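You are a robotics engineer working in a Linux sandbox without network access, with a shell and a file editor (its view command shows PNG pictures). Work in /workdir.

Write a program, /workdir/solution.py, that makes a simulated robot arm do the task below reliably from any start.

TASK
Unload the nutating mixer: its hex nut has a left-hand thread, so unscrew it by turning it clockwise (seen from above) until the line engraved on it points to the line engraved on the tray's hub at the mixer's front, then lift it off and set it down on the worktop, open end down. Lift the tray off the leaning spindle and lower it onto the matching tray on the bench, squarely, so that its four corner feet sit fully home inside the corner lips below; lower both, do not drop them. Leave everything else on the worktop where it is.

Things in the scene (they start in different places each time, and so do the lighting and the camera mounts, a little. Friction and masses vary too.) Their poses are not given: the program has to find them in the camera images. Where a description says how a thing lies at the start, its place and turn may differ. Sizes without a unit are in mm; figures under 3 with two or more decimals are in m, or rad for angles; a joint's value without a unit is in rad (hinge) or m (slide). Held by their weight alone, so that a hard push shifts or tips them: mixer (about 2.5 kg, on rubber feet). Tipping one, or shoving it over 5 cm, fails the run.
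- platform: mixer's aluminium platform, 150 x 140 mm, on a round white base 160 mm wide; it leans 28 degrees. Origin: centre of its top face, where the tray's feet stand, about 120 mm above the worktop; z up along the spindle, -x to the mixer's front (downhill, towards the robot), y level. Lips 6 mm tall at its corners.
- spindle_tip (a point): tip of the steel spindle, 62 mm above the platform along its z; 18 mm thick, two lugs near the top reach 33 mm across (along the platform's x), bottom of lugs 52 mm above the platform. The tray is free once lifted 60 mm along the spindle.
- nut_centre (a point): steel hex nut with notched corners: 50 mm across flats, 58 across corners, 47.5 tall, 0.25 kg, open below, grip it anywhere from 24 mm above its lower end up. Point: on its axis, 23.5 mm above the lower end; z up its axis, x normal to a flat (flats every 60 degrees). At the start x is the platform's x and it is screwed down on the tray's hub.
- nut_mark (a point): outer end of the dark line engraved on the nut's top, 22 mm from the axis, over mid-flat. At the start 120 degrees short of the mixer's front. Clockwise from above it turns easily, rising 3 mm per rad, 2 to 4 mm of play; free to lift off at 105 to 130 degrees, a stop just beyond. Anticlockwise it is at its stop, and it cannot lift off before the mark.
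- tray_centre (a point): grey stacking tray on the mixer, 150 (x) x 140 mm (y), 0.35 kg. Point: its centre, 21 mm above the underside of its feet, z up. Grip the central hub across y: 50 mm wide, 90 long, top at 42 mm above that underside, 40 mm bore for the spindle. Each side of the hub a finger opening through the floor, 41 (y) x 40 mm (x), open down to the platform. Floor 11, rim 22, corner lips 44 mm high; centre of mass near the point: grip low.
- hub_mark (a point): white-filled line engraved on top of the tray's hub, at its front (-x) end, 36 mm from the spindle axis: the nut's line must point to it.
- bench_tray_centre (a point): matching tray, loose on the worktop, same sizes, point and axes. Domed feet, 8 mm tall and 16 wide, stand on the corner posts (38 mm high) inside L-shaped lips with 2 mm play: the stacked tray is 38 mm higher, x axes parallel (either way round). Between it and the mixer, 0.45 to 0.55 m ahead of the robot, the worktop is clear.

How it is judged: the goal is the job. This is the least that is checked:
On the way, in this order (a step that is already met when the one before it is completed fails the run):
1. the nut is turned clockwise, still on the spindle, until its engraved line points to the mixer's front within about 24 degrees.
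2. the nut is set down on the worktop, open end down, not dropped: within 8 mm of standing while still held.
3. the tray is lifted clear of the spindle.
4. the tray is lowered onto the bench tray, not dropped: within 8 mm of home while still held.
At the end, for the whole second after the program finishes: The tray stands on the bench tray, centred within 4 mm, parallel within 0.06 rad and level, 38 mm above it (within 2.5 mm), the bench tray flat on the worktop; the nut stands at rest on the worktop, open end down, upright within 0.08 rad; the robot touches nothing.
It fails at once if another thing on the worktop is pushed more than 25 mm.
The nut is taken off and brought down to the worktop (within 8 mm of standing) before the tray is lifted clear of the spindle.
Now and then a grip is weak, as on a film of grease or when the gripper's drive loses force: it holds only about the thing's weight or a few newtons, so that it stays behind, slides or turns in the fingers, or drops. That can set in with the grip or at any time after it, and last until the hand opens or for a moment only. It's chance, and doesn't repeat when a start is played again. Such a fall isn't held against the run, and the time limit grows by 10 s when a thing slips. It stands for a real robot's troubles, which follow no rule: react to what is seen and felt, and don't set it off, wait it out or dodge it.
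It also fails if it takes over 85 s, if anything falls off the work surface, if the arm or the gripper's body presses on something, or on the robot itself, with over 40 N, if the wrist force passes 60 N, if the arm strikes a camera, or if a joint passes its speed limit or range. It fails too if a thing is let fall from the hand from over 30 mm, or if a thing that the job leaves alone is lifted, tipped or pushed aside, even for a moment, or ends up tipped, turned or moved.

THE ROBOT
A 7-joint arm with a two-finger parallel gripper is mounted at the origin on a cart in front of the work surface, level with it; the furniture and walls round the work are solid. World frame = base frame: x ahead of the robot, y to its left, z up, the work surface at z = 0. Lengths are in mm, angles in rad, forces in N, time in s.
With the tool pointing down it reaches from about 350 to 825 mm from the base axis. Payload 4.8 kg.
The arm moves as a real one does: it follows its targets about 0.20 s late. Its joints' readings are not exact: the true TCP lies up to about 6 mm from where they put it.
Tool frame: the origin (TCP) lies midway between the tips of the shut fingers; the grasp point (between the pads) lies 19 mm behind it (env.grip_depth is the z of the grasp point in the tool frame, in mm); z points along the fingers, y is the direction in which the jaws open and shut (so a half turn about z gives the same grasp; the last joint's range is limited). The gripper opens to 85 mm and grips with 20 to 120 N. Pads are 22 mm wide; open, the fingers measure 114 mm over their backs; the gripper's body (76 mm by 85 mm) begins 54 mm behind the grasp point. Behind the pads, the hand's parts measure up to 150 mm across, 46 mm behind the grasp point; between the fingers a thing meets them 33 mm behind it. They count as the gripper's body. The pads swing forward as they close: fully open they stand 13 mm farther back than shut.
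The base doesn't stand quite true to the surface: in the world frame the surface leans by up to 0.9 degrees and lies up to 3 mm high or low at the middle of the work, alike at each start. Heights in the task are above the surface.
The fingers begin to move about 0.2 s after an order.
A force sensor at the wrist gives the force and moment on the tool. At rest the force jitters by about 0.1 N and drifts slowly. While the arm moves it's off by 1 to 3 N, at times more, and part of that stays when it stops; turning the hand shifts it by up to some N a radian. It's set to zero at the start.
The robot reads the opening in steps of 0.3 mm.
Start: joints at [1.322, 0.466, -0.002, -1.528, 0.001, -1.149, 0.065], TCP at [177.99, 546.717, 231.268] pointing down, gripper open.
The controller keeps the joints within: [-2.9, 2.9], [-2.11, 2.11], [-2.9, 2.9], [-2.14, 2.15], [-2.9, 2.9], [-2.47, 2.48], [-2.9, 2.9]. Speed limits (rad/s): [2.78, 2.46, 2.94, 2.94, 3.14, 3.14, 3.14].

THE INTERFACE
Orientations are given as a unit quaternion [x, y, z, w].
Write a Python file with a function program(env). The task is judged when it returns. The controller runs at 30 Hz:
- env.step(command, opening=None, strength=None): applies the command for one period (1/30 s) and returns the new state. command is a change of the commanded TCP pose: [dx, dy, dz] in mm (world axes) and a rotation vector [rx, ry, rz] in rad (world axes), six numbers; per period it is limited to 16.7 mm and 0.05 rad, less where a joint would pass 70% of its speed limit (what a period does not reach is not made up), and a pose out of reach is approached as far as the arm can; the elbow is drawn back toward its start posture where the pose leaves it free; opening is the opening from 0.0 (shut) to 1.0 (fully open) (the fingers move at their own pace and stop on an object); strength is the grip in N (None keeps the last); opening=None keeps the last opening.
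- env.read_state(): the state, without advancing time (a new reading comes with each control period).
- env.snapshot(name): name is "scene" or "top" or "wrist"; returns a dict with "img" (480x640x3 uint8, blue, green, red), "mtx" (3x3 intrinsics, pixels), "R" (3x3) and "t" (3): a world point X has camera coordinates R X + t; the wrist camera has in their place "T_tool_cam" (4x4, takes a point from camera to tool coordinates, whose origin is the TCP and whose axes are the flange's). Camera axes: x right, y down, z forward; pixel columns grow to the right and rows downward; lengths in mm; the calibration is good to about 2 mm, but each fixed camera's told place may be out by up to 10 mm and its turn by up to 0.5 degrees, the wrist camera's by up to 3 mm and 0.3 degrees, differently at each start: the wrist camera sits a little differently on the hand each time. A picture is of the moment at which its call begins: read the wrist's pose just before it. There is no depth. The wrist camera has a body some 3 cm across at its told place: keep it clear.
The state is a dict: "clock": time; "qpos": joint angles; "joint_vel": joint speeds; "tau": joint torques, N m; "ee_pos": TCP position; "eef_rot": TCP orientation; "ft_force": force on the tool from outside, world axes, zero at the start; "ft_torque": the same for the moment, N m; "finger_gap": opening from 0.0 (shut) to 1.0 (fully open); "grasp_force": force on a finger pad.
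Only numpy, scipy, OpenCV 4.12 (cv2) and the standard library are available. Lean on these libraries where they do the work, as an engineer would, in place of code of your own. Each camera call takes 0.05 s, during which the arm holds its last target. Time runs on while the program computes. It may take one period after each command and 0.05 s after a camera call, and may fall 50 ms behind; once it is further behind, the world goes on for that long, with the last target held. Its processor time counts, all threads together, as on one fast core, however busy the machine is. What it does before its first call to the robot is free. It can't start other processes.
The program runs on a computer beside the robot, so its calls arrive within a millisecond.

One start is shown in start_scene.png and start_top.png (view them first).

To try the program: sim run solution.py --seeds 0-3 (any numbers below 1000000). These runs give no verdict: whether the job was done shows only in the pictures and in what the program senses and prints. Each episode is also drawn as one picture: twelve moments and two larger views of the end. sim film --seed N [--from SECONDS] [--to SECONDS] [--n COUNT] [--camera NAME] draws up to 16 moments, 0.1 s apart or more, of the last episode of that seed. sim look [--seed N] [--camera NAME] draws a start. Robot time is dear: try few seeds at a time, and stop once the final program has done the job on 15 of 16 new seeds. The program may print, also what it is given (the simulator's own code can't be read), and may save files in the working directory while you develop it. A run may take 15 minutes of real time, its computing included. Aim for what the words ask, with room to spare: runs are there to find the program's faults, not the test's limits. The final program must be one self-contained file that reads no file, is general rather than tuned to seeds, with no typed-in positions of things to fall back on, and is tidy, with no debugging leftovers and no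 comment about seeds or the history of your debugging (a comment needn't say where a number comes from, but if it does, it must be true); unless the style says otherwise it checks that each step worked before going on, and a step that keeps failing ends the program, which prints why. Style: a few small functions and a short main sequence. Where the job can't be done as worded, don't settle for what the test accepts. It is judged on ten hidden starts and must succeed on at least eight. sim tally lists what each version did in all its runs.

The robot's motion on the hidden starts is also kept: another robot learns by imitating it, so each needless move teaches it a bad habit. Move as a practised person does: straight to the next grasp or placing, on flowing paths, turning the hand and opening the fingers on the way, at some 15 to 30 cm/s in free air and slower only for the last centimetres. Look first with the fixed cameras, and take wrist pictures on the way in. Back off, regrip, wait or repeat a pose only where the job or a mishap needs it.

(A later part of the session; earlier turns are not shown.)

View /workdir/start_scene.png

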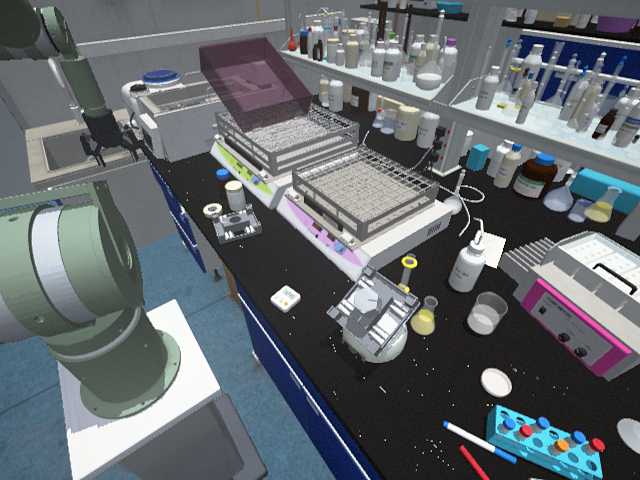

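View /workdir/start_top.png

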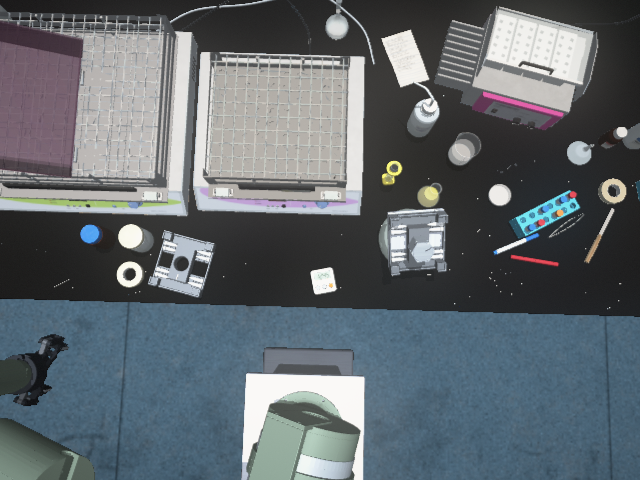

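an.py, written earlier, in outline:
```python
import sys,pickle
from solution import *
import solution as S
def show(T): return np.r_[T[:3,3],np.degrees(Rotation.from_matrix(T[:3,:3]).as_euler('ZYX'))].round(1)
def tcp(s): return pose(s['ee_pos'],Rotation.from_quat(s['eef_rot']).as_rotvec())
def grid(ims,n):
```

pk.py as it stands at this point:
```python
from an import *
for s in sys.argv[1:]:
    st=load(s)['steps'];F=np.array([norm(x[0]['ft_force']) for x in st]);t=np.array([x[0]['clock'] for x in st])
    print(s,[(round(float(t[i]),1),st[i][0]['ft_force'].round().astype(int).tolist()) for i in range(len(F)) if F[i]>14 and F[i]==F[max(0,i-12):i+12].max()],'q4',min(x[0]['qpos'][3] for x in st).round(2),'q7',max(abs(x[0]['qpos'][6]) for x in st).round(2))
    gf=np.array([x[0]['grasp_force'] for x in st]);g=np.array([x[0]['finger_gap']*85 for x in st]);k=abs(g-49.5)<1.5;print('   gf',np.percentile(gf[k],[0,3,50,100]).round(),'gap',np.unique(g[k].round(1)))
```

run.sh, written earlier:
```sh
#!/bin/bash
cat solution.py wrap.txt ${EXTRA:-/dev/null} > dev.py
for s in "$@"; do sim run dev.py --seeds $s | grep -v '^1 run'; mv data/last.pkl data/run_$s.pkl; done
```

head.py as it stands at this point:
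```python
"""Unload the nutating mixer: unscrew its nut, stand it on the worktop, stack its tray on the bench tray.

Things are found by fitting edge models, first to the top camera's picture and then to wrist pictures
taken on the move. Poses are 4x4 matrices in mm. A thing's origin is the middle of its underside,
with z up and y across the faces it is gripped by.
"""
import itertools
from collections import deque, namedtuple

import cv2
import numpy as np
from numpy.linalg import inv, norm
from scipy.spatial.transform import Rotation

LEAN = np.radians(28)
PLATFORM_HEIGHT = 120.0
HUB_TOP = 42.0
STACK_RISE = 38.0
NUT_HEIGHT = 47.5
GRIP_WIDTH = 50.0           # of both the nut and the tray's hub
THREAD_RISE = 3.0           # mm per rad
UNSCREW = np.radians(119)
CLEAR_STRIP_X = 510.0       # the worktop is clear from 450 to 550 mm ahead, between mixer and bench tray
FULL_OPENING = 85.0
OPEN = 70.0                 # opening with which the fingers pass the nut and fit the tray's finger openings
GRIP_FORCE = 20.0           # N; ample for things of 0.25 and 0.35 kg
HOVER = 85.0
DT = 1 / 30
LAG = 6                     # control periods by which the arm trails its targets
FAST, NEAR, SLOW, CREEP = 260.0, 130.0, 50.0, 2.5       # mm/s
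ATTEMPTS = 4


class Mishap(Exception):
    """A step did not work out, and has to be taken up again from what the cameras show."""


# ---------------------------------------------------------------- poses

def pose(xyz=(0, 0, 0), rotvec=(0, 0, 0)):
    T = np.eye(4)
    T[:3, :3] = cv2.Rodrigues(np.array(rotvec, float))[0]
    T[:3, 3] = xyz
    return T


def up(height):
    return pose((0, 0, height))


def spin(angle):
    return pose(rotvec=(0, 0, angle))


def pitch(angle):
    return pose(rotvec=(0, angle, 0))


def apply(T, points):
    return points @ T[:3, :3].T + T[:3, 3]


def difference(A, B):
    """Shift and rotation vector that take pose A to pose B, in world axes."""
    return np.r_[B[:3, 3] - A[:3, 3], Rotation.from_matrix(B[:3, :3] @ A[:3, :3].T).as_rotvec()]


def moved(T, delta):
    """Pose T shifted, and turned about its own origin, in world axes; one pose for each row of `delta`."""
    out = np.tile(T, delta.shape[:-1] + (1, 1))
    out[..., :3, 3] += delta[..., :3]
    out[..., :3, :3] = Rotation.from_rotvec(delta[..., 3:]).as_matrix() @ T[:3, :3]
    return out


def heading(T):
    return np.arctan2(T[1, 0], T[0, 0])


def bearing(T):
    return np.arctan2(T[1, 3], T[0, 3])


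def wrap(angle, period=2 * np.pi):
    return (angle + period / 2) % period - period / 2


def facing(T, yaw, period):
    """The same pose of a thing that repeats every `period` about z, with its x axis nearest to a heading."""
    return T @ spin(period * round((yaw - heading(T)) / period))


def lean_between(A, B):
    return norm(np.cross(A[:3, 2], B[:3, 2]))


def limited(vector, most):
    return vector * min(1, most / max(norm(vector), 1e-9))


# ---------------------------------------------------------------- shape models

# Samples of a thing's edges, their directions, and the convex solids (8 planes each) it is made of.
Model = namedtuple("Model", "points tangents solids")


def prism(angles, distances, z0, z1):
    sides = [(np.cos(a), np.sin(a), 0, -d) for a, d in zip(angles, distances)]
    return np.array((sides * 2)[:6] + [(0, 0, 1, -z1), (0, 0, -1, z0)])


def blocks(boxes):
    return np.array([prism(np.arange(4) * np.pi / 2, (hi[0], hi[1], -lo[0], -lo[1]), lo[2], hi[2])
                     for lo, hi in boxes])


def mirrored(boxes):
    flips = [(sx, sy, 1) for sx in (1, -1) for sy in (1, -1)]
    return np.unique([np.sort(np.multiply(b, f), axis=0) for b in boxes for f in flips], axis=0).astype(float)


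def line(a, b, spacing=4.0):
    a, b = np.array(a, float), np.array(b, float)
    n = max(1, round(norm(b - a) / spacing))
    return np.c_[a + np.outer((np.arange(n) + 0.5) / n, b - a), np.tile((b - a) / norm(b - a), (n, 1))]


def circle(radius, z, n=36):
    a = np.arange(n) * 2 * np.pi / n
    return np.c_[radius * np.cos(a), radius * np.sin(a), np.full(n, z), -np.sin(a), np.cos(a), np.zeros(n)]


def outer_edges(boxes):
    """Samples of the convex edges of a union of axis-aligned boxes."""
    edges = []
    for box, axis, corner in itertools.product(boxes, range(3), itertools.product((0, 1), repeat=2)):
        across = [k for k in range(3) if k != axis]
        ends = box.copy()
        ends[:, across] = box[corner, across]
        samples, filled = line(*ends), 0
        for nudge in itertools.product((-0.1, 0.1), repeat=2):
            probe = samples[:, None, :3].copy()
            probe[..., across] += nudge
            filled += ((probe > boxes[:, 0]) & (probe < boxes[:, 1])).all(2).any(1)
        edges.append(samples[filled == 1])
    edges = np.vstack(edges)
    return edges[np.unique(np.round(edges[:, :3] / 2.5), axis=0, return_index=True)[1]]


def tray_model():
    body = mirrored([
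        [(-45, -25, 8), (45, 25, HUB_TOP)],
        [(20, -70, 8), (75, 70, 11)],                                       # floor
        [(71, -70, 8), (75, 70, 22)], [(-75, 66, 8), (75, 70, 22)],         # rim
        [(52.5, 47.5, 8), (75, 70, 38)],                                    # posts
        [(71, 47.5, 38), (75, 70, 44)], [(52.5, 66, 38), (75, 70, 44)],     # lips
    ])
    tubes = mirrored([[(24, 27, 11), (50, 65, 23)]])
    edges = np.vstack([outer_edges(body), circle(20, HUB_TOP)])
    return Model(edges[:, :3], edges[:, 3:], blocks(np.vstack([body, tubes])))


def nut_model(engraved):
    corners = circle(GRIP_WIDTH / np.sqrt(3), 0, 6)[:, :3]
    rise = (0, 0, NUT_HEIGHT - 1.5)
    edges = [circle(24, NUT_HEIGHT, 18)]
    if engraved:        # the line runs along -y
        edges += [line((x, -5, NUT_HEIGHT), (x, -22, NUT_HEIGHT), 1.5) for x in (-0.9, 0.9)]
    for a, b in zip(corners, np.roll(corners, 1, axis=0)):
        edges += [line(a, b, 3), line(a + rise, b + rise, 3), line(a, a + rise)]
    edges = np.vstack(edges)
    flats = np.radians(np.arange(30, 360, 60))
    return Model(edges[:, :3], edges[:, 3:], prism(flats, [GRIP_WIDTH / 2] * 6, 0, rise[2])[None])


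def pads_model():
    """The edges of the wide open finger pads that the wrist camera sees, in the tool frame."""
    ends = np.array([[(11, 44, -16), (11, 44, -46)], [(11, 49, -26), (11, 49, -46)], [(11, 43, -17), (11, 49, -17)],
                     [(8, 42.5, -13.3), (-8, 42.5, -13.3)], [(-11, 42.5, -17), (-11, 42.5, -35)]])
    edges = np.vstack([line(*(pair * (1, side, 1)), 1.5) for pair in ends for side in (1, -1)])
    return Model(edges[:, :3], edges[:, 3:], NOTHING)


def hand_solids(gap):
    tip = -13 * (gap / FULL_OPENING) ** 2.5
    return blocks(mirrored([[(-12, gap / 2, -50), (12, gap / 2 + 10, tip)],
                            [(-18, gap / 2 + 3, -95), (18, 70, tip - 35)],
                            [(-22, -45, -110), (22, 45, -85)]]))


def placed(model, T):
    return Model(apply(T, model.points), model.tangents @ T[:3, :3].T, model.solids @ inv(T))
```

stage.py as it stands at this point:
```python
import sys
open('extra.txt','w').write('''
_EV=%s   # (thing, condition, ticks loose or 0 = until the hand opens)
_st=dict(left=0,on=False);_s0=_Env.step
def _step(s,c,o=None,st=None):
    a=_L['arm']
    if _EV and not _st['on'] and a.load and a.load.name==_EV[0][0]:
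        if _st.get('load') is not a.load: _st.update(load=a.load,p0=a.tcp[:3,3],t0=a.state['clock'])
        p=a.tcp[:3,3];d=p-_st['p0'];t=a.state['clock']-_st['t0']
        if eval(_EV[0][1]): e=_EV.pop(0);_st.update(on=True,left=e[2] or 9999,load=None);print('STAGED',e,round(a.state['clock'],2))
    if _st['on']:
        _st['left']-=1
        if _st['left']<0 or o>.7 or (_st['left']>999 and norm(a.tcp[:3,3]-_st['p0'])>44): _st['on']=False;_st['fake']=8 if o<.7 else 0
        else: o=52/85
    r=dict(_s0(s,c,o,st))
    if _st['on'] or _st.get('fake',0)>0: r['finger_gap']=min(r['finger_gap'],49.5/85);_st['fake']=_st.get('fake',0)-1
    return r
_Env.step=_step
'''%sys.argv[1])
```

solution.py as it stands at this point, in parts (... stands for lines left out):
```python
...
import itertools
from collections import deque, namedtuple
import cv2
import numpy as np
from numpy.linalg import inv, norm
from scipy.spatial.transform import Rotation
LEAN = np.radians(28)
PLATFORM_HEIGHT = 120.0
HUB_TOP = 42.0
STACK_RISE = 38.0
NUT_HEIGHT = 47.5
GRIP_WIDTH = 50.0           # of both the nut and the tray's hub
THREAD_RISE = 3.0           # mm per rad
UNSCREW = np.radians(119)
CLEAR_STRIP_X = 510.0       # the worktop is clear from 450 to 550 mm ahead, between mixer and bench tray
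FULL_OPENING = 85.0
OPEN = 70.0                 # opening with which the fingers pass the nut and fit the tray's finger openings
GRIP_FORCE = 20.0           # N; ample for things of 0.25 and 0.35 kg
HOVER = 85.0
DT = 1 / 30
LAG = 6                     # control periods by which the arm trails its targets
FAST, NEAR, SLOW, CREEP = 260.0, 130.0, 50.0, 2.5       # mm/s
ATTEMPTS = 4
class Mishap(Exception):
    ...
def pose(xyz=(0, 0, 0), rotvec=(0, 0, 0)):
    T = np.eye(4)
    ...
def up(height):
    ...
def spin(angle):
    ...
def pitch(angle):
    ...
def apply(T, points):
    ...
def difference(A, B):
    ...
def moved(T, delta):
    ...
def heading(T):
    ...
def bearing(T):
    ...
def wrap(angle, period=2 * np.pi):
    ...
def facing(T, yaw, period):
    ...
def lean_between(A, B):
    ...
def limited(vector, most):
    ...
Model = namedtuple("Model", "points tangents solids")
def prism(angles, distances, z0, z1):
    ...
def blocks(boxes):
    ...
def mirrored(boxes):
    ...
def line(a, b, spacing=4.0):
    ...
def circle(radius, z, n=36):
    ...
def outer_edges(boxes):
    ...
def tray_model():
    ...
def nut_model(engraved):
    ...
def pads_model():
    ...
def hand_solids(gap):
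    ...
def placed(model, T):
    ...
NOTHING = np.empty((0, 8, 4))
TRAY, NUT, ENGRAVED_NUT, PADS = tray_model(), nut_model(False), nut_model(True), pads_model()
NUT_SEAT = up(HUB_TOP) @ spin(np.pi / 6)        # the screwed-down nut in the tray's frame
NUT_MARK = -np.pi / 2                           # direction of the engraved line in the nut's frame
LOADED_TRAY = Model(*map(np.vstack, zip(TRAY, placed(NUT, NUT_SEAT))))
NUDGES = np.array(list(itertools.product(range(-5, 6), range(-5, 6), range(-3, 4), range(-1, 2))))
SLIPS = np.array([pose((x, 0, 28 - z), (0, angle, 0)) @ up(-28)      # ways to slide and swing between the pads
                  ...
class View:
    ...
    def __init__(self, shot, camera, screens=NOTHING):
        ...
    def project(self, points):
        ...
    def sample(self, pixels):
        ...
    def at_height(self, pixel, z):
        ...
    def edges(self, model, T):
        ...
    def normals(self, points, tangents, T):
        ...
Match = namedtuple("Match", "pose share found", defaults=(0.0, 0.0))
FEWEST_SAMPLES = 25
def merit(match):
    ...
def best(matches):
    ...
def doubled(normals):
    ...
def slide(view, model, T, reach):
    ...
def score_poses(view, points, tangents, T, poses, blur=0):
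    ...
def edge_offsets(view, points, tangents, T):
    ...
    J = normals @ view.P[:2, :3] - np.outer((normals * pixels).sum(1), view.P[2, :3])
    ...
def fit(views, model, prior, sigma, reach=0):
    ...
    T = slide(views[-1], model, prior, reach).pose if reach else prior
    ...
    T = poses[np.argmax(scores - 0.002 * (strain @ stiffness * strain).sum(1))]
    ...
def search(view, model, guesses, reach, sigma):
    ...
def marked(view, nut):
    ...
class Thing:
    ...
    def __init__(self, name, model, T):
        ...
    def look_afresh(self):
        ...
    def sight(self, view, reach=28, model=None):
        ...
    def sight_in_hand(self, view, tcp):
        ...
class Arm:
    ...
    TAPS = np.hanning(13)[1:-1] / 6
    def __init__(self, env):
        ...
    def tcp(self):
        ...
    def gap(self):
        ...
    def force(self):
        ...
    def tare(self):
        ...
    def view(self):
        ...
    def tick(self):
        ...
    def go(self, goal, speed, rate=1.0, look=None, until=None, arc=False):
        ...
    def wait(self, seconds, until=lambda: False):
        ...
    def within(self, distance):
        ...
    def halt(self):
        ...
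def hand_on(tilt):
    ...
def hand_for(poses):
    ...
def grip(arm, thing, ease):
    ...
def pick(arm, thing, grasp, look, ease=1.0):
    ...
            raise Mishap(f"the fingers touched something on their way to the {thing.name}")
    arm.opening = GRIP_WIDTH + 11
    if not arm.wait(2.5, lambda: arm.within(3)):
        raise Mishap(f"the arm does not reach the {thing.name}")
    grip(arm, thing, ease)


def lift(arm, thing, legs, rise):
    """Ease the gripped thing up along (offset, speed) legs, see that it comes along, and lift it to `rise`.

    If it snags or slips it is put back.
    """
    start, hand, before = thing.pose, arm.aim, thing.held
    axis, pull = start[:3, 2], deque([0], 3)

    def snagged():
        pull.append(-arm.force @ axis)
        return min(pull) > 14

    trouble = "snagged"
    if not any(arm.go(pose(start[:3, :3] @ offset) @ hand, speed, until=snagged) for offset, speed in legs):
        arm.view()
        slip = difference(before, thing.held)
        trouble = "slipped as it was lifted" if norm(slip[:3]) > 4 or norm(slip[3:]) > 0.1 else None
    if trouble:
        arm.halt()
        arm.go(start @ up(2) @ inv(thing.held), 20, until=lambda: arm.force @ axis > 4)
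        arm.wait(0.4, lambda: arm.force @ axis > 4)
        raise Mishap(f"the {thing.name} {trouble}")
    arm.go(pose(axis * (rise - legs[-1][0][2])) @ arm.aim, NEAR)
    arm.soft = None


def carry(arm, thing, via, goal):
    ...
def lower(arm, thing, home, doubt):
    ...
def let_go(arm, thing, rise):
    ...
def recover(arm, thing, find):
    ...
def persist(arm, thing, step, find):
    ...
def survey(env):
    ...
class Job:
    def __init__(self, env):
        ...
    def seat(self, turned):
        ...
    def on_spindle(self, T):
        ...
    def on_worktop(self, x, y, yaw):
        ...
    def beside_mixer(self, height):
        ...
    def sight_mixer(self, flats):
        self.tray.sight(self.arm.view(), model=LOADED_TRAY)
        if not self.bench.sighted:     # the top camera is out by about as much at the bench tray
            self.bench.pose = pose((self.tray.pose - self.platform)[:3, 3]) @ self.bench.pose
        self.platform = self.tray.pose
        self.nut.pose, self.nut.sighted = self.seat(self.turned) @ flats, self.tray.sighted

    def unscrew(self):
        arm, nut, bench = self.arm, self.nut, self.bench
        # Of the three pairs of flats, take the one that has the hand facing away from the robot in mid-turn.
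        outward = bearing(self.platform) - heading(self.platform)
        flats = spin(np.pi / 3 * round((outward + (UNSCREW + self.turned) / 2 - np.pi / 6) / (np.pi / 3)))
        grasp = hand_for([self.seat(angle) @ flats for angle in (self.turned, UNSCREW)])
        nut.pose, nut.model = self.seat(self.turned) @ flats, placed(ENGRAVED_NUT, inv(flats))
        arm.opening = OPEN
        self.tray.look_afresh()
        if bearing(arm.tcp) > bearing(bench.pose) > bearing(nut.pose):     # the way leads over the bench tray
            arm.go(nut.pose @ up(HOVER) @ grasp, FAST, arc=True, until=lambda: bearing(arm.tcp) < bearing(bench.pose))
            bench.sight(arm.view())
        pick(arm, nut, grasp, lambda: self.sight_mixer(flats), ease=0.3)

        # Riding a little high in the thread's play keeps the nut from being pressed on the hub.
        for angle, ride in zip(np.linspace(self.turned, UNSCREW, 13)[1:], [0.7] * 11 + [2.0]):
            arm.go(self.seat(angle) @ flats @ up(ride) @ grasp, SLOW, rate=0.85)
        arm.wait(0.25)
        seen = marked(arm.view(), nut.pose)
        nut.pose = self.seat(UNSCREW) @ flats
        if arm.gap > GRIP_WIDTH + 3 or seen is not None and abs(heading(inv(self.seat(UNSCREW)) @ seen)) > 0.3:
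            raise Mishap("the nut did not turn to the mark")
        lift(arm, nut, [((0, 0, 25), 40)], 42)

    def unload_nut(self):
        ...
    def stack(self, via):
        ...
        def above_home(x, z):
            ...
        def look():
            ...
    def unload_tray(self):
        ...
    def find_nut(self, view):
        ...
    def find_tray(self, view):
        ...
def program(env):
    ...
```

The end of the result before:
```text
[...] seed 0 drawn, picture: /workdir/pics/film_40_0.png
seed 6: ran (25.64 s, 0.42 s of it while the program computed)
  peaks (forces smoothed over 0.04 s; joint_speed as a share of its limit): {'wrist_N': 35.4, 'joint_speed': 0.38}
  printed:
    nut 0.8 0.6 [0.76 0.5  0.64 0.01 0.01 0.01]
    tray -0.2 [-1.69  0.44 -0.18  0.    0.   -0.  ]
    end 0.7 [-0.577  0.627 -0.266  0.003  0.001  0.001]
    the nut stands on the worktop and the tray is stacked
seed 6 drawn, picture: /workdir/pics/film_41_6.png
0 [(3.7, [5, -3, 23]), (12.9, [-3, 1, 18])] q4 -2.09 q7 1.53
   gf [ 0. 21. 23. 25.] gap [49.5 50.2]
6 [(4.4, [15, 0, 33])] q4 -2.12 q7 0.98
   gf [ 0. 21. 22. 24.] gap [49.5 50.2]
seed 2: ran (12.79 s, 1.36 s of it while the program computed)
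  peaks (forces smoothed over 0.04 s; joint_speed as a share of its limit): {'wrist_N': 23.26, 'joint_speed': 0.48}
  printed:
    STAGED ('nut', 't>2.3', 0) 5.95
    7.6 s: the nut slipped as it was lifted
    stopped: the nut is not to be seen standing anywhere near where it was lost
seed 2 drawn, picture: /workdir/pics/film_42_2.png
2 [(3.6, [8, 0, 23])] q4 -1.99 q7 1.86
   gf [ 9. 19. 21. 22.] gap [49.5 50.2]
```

```bash
cd /workdir && python3 an.py 2 f 6 13; python3 an.py 2 s 5.5 10 4 | sed 's/M \[[^]]*\]//' | cut -c1-130; python3 -c "
from an import *
L=load(2);cv2.imwrite('b.png',np.hstack([s[2]['img'] for s in L['shots'][-3:]]))"
```

View /workdir/a.png

View /workdir/b.png

```text
4 6.72 NUT 0.24 36 [449.1 303.7 156.1 -40.5 -23.6  11.4] d [-1.2  2.4 -1.4  0.7  1.4  0.8]
4 6.72 NUT 0.3 47 [448.9 304.  154.5 -43.  -32.1  12.5] d [-0.5  1.3 -0.3 -0.2 -0.1  0.1]
5 7.4 NUT 0.26 39 [446.6 305.3 167.3 -46.  -24.2  13.9] d [ 0.6 -1.4 -3.8  0.  -0.1  0. ]
5 7.4 NUT 0.36 57 [448.8 307.  161.3 -52.6 -43.3  17.3] d [-0.8  1.2 -2.5  0.4  0.6 -0.1]
6 8.82 NUT 0.21 23 [448.2 302.  150.9 -22.9 -26.4   4.1] d [-0.7  0.8 -1.   0.7  0.5  0.3]
6 8.82 NUT 0.23 25 [448.5 302.1 148.2 -21.6 -25.6   3.9] d [ 0.2  0.1 -2.6  0.2  0.8  1.3]
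6 8.82 NUT 0.27 26 [465.1 299.6 158.7 -14.5 -27.3  -0.6] d [-0.9  0.5  0.2  0.  -0.1 -0.8]
6 8.82 NUT 0.3 29 [465.3 299.6 157.4 -14.9 -27.4  -1.3] d [ 0.2 -0.  -1.3 -0.5  0.1 -0.6]
6 8.82 NUT 0.3 32 [440.2 303.9 164.3 -20.4 -26.4   3.5] d [ 1.5 -0.1 -1.9  0.9  0.5  1. ]
6 8.82 NUT 0.33 35 [440.1 303.9 164.3 -19.2 -26.2   3.8] d [-0.2  0.1  0.   0.3  0.1  1.3]
6 8.82 NUT 0.28 28 [464.3 313.6 150.  -14.7 -27.1  -0.2] d [ 0.1  0.6 -1.5  0.4  0.  -0.7]
6 8.82 NUT 0.29 28 [464.3 313.7 149.6 -14.6 -26.9  -0.2] d [ 0.   0.1 -0.4  0.   0.2  0.1]
6 8.82 NUT 0.36 39 [496.3 317.3 -11.4  35.7   1.1   0. ] d [ 1.  -1.  -3.4 -0.2  0.  -0.9]
6 8.82 NUT 0.38 41 [497.1 317.6 -14.   35.3   1.3  -0.2] d [ 0.8  0.3 -2.6 -0.3  0.  -0.3]
6 8.82 NUT 0.36 39 [495.3 314.4  -8.1  53.1   1.4   0.2] d [ 0.1 -0.2 -1.1 -0.5  0.2 -0.4]
6 8.82 NUT 0.4 43 [495.  314.   -9.3  53.5   2.4   0. ] d [-0.3 -0.4 -1.2 -1.   0.5  0.5]
6 8.82 NUT 0.4 62 [539.2 419.5  -9.4  44.3   1.2   0.4] d [-0.2 -0.4 -0.8 -0.2  0.3 -2.2]
6 8.82 NUT 0.36 49 [539.  419.2  -9.7  44.1   1.5   0.4] d [-0.1 -0.2 -0.3 -0.2  0.2 -0.2]
6 8.82 NUT 0.38 37 [496.4 315.4  -9.2  11.7   0.6  -0.8] d [ 0.8  1.1 -1.2 -0.5 -0.5 -1.7]
6 8.82 NUT 0.4 39 [497.  315.1 -10.1  10.6   0.   -1.4] d [ 0.5 -0.3 -0.8 -0.5 -0.6 -1.1]
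7 11.13 NUT 0.3 40 [455.5 314.  163.6 -19.8 -28.2   1.6] d [-0.4  0.4 -2.1  0.1 -1.  -1.9]
7 11.13 NUT 0.31 41 [455.2 313.9 162.8 -19.9 -28.8   1.2] d [-0.2 -0.2 -0.8 -0.5 -0.5 -0.3]
7 11.13 NUT 0.3 40 [454.5 314.1 161.4 -19.7 -27.9   1.2] d [ 1.1  0.4  2.9 -0.1 -0.6 -2.1]
7 11.13 NUT 0.31 41 [454.7 313.8 161.7 -19.9 -28.5   0.8] d [ 0.2 -0.3  0.3 -0.5 -0.5 -0.4]
7 11.13 NUT 0.25 33 [452.5 284.8 169.5  -2.3 -26.6  -5.9] d [ 1.2 -0.2  4.3 -0.9  0.3  1.7]
7 11.13 NUT 0.27 36 [453.4 284.3 172.3  -0.8 -26.8  -6.8] d [ 0.9 -0.5  2.8 -0.7 -0.2  1.1]
7 11.13 NUT 0.24 37 [450.7 297.  150.9  21.  -22.  -15.6] d [-0.   0.2  0.9 -0.1  0.7  0. ]
7 11.13 NUT 0.25 38 [450.5 297.2 151.2  20.3 -21.7 -15.2] d [-0.2  0.2  0.3  0.2  0.4 -0.5]
7 11.13 NUT 0.38 37 [459.9 364.4  -6.8  -2.    0.8   0.3] d [ 0.1  0.2  1.3  0.7 -0.1 -2. ]
7 11.13 NUT 0.38 37 [460.2 364.6  -5.7  -3.2   0.5   0.9] d [ 0.3  0.3  1.1  0.6 -0.3 -1.2]
7 11.13 NUT 0.36 35 [492.2 203.1  -8.   16.9   1.    0. ] d [-0.1 -0.1 -1.5  0.1  0.2 -1.4]
7 11.13 NUT 0.36 35 [492.  202.8  -9.5  16.5   1.2   0.2] d [-0.2 -0.3 -1.4  0.1  0.2 -0.4]
7 11.13 NUT 0.38 37 [467.8 359.   -8.5  51.4   1.1  -0.4] d [-0.4 -0.4 -1.  -0.7 -0.4 -0.3]
7 11.13 NUT 0.39 38 [468.2 358.7  -9.4  51.6   1.3  -1. ] d [ 0.4 -0.3 -0.9 -0.6 -0.3  0.2]
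7 11.13 NUT 0.39 38 [471.4 358.8  -8.8  51.4   1.1   0.7] d [ 3.2  0.1 -1.7 -0.   0.5 -0.3]
7 11.13 NUT 0.4 39 [471.3 358.9  -9.8  51.2   1.3   0.8] d [-0.1  0.1 -1.  -0.1  0.1 -0.2]
5.58 [445. 302. 161.] err [-2.1 -1.3 -2. ] trim [-0.9  2.2 -0.5] give [1.4 0.1 1.6] F [-2.5  1.4 -1.5]  gap 49.5 gf 21 S [-0.67 -1
5.72 [445. 303. 161.] err [-1.8 -0.9 -1.9] trim [-0.8  2.2 -0.5] give [1.4 0.1 1.5] F [-0.9 -0.4 -1.7]  gap 49.5 gf 21 S [-0.69 -1
5.85 [446. 303. 161.] err [-1.3 -0.4 -1.7] trim [-0.8  2.2 -0.5] give [1.3 0.1 1.5] F [-2.2 -0.7 -1.3]  gap 49.5 gf 21 S [-0.7  -1
5.98 [446. 304. 162.] err [-0.9  0.2 -1.6] trim [-0.8  2.2 -0.5] give [1.3 0.1 1.5] F [-1.6  0.4 -1.4]  gap 49.5 gf 21 S [-0.72 -1
6.12 [446. 304. 162.] err [-0.9  0.2 -1.5] trim [-0.8  2.2 -0.5] give [1.3 0.1 1.5] F [-2.4  0.8 -0.6]  gap 49.5 gf 21 S [-0.73 -1
6.25 [446. 303. 162.] err [-0.9 -0.1 -1.4] trim [-0.8  2.2 -0.5] give [1.2 0.1 1.5] F [-1.2 -1.6 -0.7]  gap 51.8 gf 1 S [-0.75 -1.
6.38 [446. 303. 163.] err [-0.8 -0.2 -1.4] trim [-0.8  2.2 -0.5] give [1.2 0.1 1.5] F [-1.8 -0.2 -1.2]  gap 52.2 gf 1 S [-0.76 -1.
6.52 [446. 303. 163.] err [-0.7 -0.2 -1.3] trim [-0.8  2.2 -0.5] give [1.2 0.1 1.5] F [-1.4 -0.7 -1.4]  gap 51.8 gf 1 S [-0.77 -1.
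6.65 [445. 304. 164.] err [-0.7 -0.2 -1.3] trim [-0.8  2.3 -0.5] give [1.2 0.1 1.5] F [-1.4 -0.3 -2.1]  gap 51.8 gf 0 S [-0.78 -1.
6.83 [445. 304. 164.] err [-0.5 -0.3 -1.6] trim [-0.8  2.3 -0.5] give [1.2 0.1 1.4] F [-0.4  0.5 -0.2]  gap 51.8 gf 0 S [-0.79 -1.
6.97 [445. 303. 164.] err [-0.7 -0.4 -1.6] trim [-0.8  2.3 -0.5] give [1.2 0.1 1.4] F [ 0.1  1.1 -1. ]  gap 52.2 gf 1 S [-0.79 -1.
7.10 [445. 304. 166.] err [-0.7  0.2 -0.8] trim [-0.8  2.3 -0.5] give [1.2 0.1 1.4] F [-1.5 -0.2 -2. ]  gap 51.8 gf 1 S [-0.78 -1.
7.23 [443. 306. 170.] err [-0.4  1.8  0.1] trim [-0.8  2.3 -0.5] give [1.2 0.1 1.4] F [-2.  -0.4 -2.2]  gap 51.8 gf 1 S [-0.78 -1.
7.37 [442. 308. 176.] err [0.3 3.4 1.9] trim [-0.8  2.2 -0.5] give [1.2 0.1 1.4] F [-1.7  0.3 -2.2]  gap 51.8 gf 1 S [-0.77 -1.84 
7.55 [439. 312. 183.] err [0.2 6.  3.7] trim [-0.8  2.1 -0.5] give [-0. -0. -0.] F [-1.  -0.8 -1.9]  gap 52.2 gf 2 S [-0.77 -1.84 
7.68 [438. 312. 179.] err [-3.1  7.2  3.4] trim [-0.8  1.8 -0.5] give [0. 0. 0.] F [-1.9 -1.6  0.3]  gap 52.2 gf 1  [-0.75 -1.84 -
7.82 [437. 309. 178.] err [-3.6  4.5  3. ] trim [-0.7  1.6 -0.6] give [0. 0. 0.] F [-1.8 -0.2 -1.4]  gap 52.2 gf 0  [-0.75 -1.85 -
7.95 [437. 310. 182.] err [-0.6  4.2 -0.2] trim [-0.7  1.5 -0.6] give [0. 0. 0.] F [-1.1 -0.2 -0.6]  gap 69.2 gf 0  [-0.75 -1.85 -
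8.08 [429. 311. 188.] err [-2.6  2.3  0.6] trim [-0.7  1.5 -0.6] give [0. 0. 0.] F [-1.2  0.5  0. ]  gap 69.9 gf 0  [-0.75 -1.85 -
8.22 [418. 314. 199.] err [-3.5 -0.4 -0.4] trim [-0.6  1.5 -0.6] give [0. 0. 0.] F [-1.4 -0.3 -0.7]  gap 69.9 gf 0  [-0.76 -1.85 -
8.35 [406. 319. 211.] err [-4.1 -1.  -0.5] trim [-0.6  1.5 -0.6] give [0. 0. 0.] F [-1.2  0.1 -0.4]  gap 69.9 gf 0  [-0.77 -1.85 -
8.48 [398. 328. 223.] err [-1.6  2.2  0.3] trim [-0.6  1.5 -0.6] give [0. 0. 0.] F [-0.4 -0.4 -0.2]  gap 69.9 gf 0  [-0.78 -1.83 -
8.62 [395. 331. 230.] err [1.1 1.5 0.5] trim [-0.6  1.5 -0.6] give [0. 0. 0.] F [-1.7 -0.2 -1. ]  gap 69.9 gf 0  [-0.78 -1.83 -0.7
8.75 [394. 331. 232.] err [1.2 1.5 1.5] trim [-0.7  1.4 -0.6] give [0. 0. 0.] F [-0.6 -0.4 -1.1]  gap 69.9 gf 0  [-0.77 -1.83 -0.7
9.70 [392. 331. 230.] err [-0.4  2.   0.2] trim [-0.7  1.3 -0.7] give [0. 0. 0.] F [-1.2 -0.1 -0.3]  gap 69.9 gf 0  [-0.75 -1.84 -
9.83 [393. 331. 230.] err [-0.3  1.4 -0.3] trim [-0.6  1.  -0.7] give [0. 0. 0.] F [-1.1 -0.  -0.6]  gap 69.9 gf 0  [-0.74 -1.84 -
9.97 [393. 329. 229.] err [-0.7 -0.2 -2.1] trim [-0.6  1.  -0.7] give [0. 0. 0.] F [-1.5 -0.2  0.1]  gap 69.9 gf 0  [-0.72 -1.84 -
```

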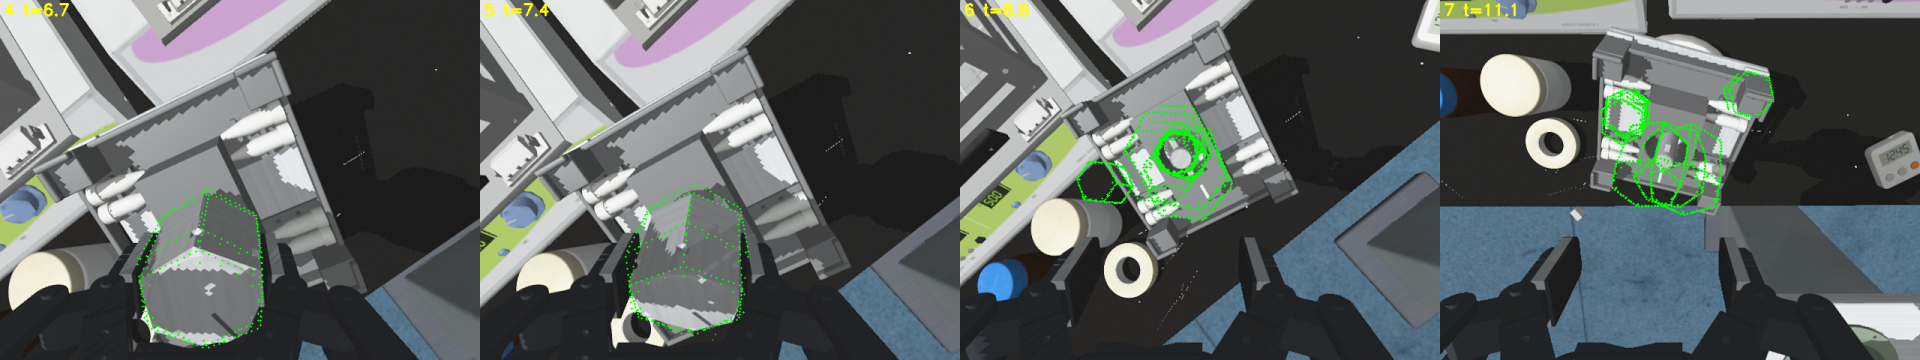

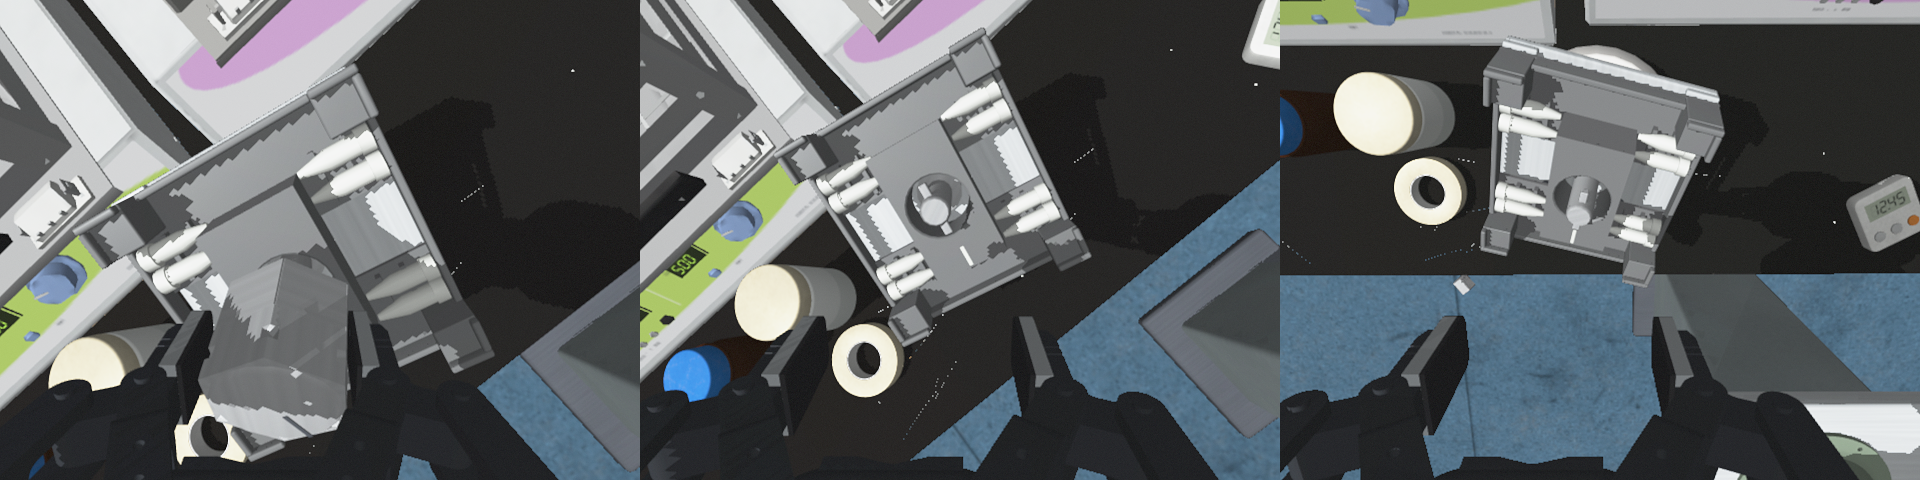

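```bash
cd /workdir && python3 - <<'E'
t=open('tail.py').read()
def rep(a,b):
    global t
    assert t.count(a)==1,a
    t=t.replace(a,b)
rep("def lift(arm, thing, legs, rise):","def lift(arm, thing, legs, rise, slack=4.0):")
rep("If it snags or slips it is put back.","If it snags, or slips by more than `slack`, it is put back.")
rep("norm(slip[:3]) > 4 or","norm(slip[:3]) > slack or")
rep("arm.go(start @ up(2) @ inv(thing.held), 20,","arm.go(start @ up(1) @ inv(thing.held), 20,")
a=t.index("\n        # Riding a little high");b=t.index("        arm.wait(0.25)\n")
t=t[:a]+"        self.turn(flats @ grasp, self.turned, UNSCREW)\n"+t[b:]
rep("        lift(arm, nut, [((0, 0, 25), 40)], 42)\n",'''        try:
            lift(arm, nut, [((0, 0, 17), 28)], 42, slack=2.5)       # checked while the lugs still hold it
        except Mishap:
            if arm.gap > GRIP_WIDTH - 4:        # a free nut may topple off the spindle: screw it back before letting go
                self.turn(flats @ inv(nut.held), UNSCREW, CAPTIVE)
            raise
''')
rep("    def unscrew(self):",'''    def turn(self, hand, start, end):
        """Turn the nut along its thread. Riding a little high in the play keeps it from being pressed down."""
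        for angle in np.linspace(start, end, 13)[1:]:
            ride = 2.0 if angle == UNSCREW else 0.7
            self.arm.go(self.seat(angle) @ up(ride) @ hand, SLOW, rate=0.85)
        self.arm.wait(0.25)

    def unscrew(self):''')
rep("        arm.wait(0.25)\n        seen","        seen")
open('tail.py','w').write(t)
h=open('head.py').read()
h=h.replace("UNSCREW = np.radians(119)\n","UNSCREW = np.radians(119)\nCAPTIVE = np.radians(70)    # a turn at which the thread still holds the nut\n")
open('head.py','w').write(h)
s=open('stage.py').read()
s=s.replace("else: o=52/85","else: o=_st.get('o',50.0)/85")
s=s.replace("_st.update(on=True,","_st.update(o=e[3],on=True,")
open('stage.py','w').write(s)
E
python3 stage.py "[('nut','t>1.5',0,50.1),('tray','t>0',0,50.3)]"; EXTRA=extra.txt ./run.sh 2; python3 pk.py 2; python3 an.py 2 s 4.8 10 5 | sed 's/M \[[^]]*\]//' | cut -c1-130;
```

```text
seed 2: ran (13.98 s, 1.35 s of it while the program computed)
  peaks (forces smoothed over 0.04 s; joint_speed as a share of its limit): {'wrist_N': 23.2, 'joint_speed': 0.5}
  printed:
    STAGED ('nut', 't>1.5', 0, 50.1) 5.28
    9.4 s: the nut slipped as it was lifted
    stopped: the nut is not to be seen standing anywhere near where it was lost
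seed 2 drawn, picture: /workdir/pics/film_43_2.png
2 [(3.7, [8, 0, 23])] q4 -1.99 q7 1.66
   gf [ 0.  0.  1. 22.] gap [49.5 50.2]
4.95 [446. 301. 159.] err [-2.9 -2.4 -2.2] trim [-0.9  2.2 -0.5] give [1.7 0.1 1.8] F [-0.4  0.3 -3.3]  gap 49.5 gf 22 S [-0.57 -1
5.12 [445. 301. 159.] err [-2.8 -2.4 -2.2] trim [-0.9  2.2 -0.5] give [1.6 0.1 1.7] F [-0.4 -0.5 -3.4]  gap 49.5 gf 22 S [-0.6  -1
5.28 [445. 301. 160.] err [-2.8 -2.4 -2.2] trim [-0.9  2.2 -0.5] give [1.6 0.1 1.6] F [-0.4  0.2 -2.7]  gap 49.5 gf 22 S [-0.62 -1
5.45 [445. 301. 160.] err [-2.6 -2.2 -2.1] trim [-0.9  2.2 -0.5] give [1.6 0.1 1.5] F [-0.6 -0.  -3. ]  gap 49.5 gf 22 S [-0.64 -1
5.62 [445. 302. 160.] err [-2.3 -1.7 -1.9] trim [-0.9  2.2 -0.5] give [1.6 0.1 1.4] F [-1.1  0.6 -0.2]  gap 50.2 gf 0 S [-0.66 -1.
5.78 [446. 302. 161.] err [-1.8 -1.1 -1.8] trim [-0.8  2.2 -0.5] give [1.6 0.1 1.4] F [-1.3  0.3  0.4]  gap 50.2 gf 0 S [-0.68 -1.
5.95 [446. 303. 161.] err [-1.3 -0.5 -1.6] trim [-0.8  2.3 -0.5] give [1.6 0.1 1.4] F [-1.6 -0.7  0.2]  gap 50.2 gf 1 S [-0.7  -1.
6.12 [446. 303. 162.] err [-1.  -0.3 -1.5] trim [-0.8  2.3 -0.5] give [1.6 0.1 1.4] F [-2.  -0.9 -0.3]  gap 50.2 gf 1 S [-0.72 -1.
6.28 [446. 303. 162.] err [-1.  -0.3 -1.5] trim [-0.8  2.3 -0.5] give [1.6 0.1 1.4] F [-1.6 -1.  -0.8]  gap 50.2 gf 1 S [-0.74 -1.
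6.45 [446. 303. 162.] err [-0.9 -0.3 -1.5] trim [-0.8  2.3 -0.5] give [1.5 0.1 1.4] F [-1.7 -0.4  0.1]  gap 50.2 gf 1 S [-0.75 -1.
6.62 [446. 303. 163.] err [-0.9 -0.3 -1.4] trim [-0.8  2.3 -0.5] give [1.5 0.1 1.4] F [-1.7 -1.  -2.3]  gap 50.2 gf 1 S [-0.77 -1.
6.78 [445. 303. 164.] err [-0.7 -0.3 -1.4] trim [-0.8  2.3 -0.5] give [1.5 0.1 1.3] F [-0.1  0.1 -2.4]  gap 50.2 gf 1 S [-0.78 -1.
7.00 [445. 303. 164.] err [-0.6 -0.5 -1.8] trim [-0.8  2.3 -0.5] give [1.5 0.1 1.3] F [ 1.   1.2 -0.7]  gap 50.2 gf 1 S [-0.79 -1.
7.17 [445. 304. 165.] err [-0.7  0.  -1.1] trim [-0.8  2.3 -0.5] give [1.5 0.1 1.3] F [-0.7 -0.3 -2.3]  gap 50.2 gf 1 S [-0.78 -1.
7.33 [444. 307. 168.] err [-0.8  3.2  0. ] trim [-0.8  2.2 -0.5] give [1.5 0.1 1.3] F [-1.5  0.5 -3.4]  gap 50.2 gf 1 S [-0.77 -1.
7.50 [443. 309. 175.] err [1.  4.1 2.3] trim [-0.8  2.2 -0.5] give [1.4 0.1 1.2] F [-2.7 -1.  -4.2]  gap 50.2 gf 3 S [-0.77 -1.84 
7.72 [441. 312. 177.] err [0.9 6.5 1. ] trim [-0.8  1.9 -0.5] give [-0.  -0.  -0.1] F [-1.5  0.2 -0. ]  gap 50.2 gf 1 S [-0.76 -1.
7.88 [439. 308. 168.] err [-3.8  3.4 -3.9] trim [-0.8  1.7 -0.5] give [-0.1 -0.  -0.1] F [-3.5  2.3  1. ]  gap 50.2 gf 2 S [-0.72 
8.05 [440. 308. 163.] err [-3.1  3.5 -7.9] trim [-0.8  1.6 -0.5] give [-0.1  0.2  0.2] F [0.2 4.7 3.9]  gap 50.2 gf 3 S [-0.59 -1.
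8.22 [438. 303. 168.] err [-4.7 -0.1 -1.7] trim [-0.7  1.6 -0.5] give [-0.2  0.3  0.1] F [-2.7  4.  -5.7]  gap 50.2 gf 4 S [-0.44 
8.38 [441. 302. 172.] err [-2.4 -1.3  3. ] trim [-0.7  1.6 -0.5] give [-0.3  0.4 -0. ] F [-2.4  1.6 -1.6]  gap 50.2 gf 3 S [-0.36 
8.55 [440. 304. 169.] err [-3.9  0.6  1.2] trim [-0.7  1.6 -0.5] give [-0.4  0.5 -0.1] F [-0.2  2.3  1.9]  gap 50.2 gf 1 S [-0.32 
8.72 [439. 305. 168.] err [-4.7  1.1  0.3] trim [-0.6  1.5 -0.5] give [-0.4  0.5 -0.1] F [-0.2 -0.1 -1.3]  gap 50.2 gf 0 S [-0.28 
8.88 [439. 305. 168.] err [-4.7  1.2  0.4] trim [-0.6  1.5 -0.5] give [-0.4  0.5 -0.1] F [-0.5  0.1 -0.6]  gap 50.2 gf 0 S [-0.25 
9.05 [440. 306. 168.] err [-4.6  1.3  0.6] trim [-0.6  1.5 -0.5] give [-0.4  0.5 -0.1] F [-0.5 -0.4 -0.1]  gap 50.2 gf 0 S [-0.23 
9.22 [440. 306. 167.] err [-4.5  1.3  0.6] trim [-0.6  1.5 -0.5] give [-0.4  0.5 -0.1] F [-0.  -0.  -1.5]  gap 50.2 gf 0 S [-0.2  
9.38 [440. 306. 167.] err [-4.3  1.5  0.5] trim [-0.6  1.5 -0.5] give [-0.4  0.5 -0.1] F [-1.   0.1  0. ]  gap 50.2 gf 0 S [-0.18 
9.55 [442. 307. 166.] err [-2.7  2.5 -0. ] trim [-0.4  1.4 -0.5] give [0. 0. 0.] F [-0.4  0.2 -0.5]  gap 50.2 gf 0  [-0.17 -1.69 -
9.72 [443. 305. 166.] err [-1.3  0.5 -0.3] trim [-0.1  1.2 -0.5] give [0. 0. 0.] F [0.1 0.  0.2]  gap 67.9 gf 0  [-0.17 -1.69 -0.9
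9.88 [444. 306. 166.] err [-1.   0.9 -0.6] trim [ 0.1  1.1 -0.4] give [0. 0. 0.] F [-0.6  0.5 -1.1]  gap 69.9 gf 0  [-0.17 -1.69 -
```

```bash
cd /workdir && python3 an.py 2 f 6 10; python3 -c "
from an import *
L=load(2);cv2.imwrite('b.png',grid([s[2]['img'] for s in L['shots'][-4:]],2))"; sim film --seed 2 --from 6.8 --to 10.6 --n 16 --camera wrist
```

View /workdir/b.png

```text
4 6.82 NUT 0.43 65 [448.3 303.7 155.9 -41.5 -25.1  11.7] d [-2.2  2.4 -1.5  0.   0.1  0. ]
4 6.82 NUT 0.62 95 [448.4 303.4 155.4 -41.3 -27.8  11.6] d [-0.2  0.4 -0.8 -0.5 -0.1  0.6]
5 7.5 NUT 0.31 45 [448.4 308.3 163.2 -46.3 -27.1  13.9] d [ 2.  -0.6 -3.1 -0.2 -0.3 -0.4]
5 7.5 NUT 0.53 79 [451.  305.5 164.4 -51.8 -43.6  16.9] d [-0.  -0.3  0.6 -1.  -1.  -0.7]
picture: /workdir/pics/part_0_2.png
```

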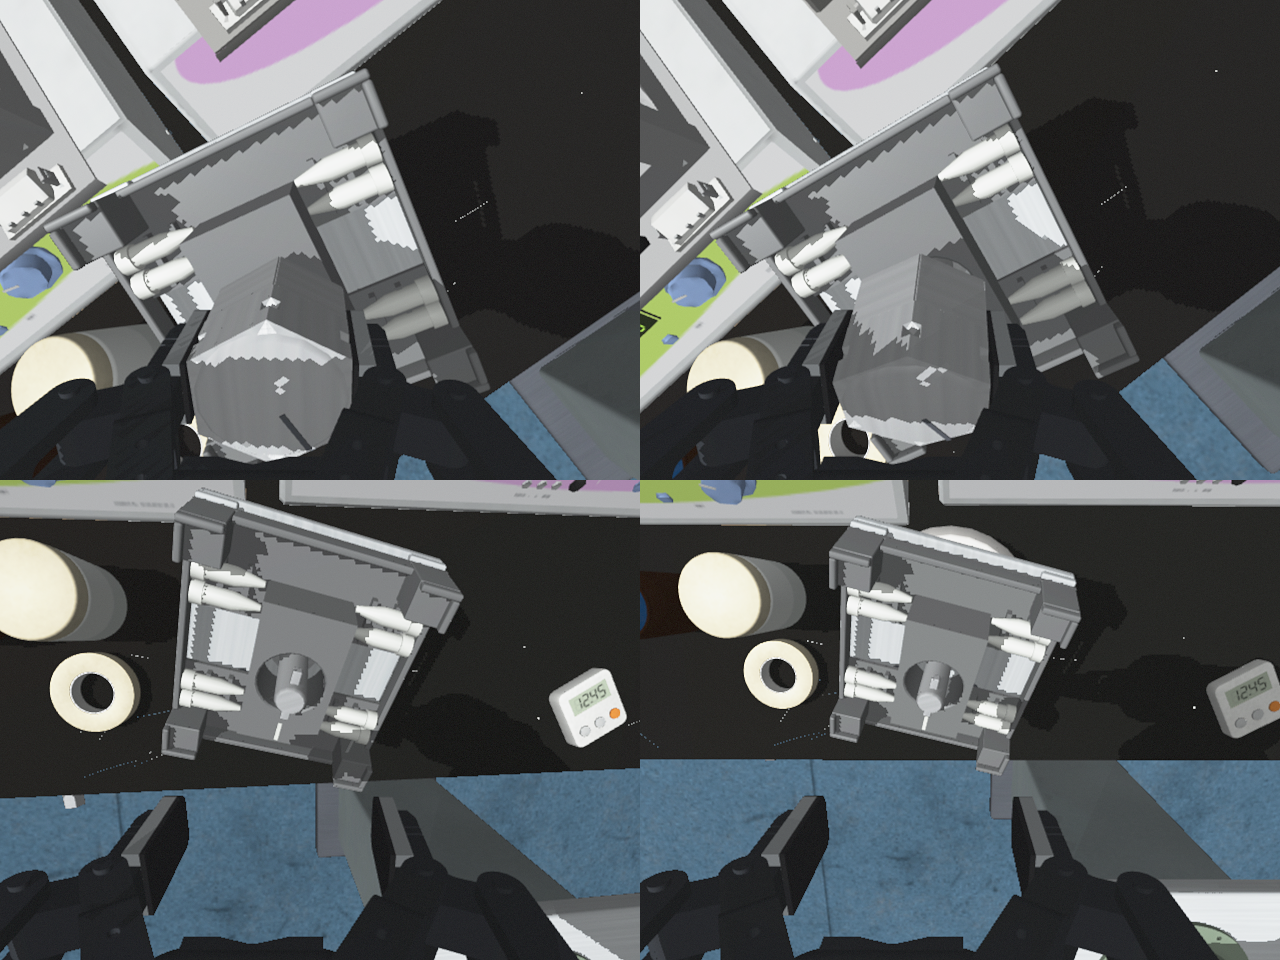

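View /workdir/pics/part_0_2.png

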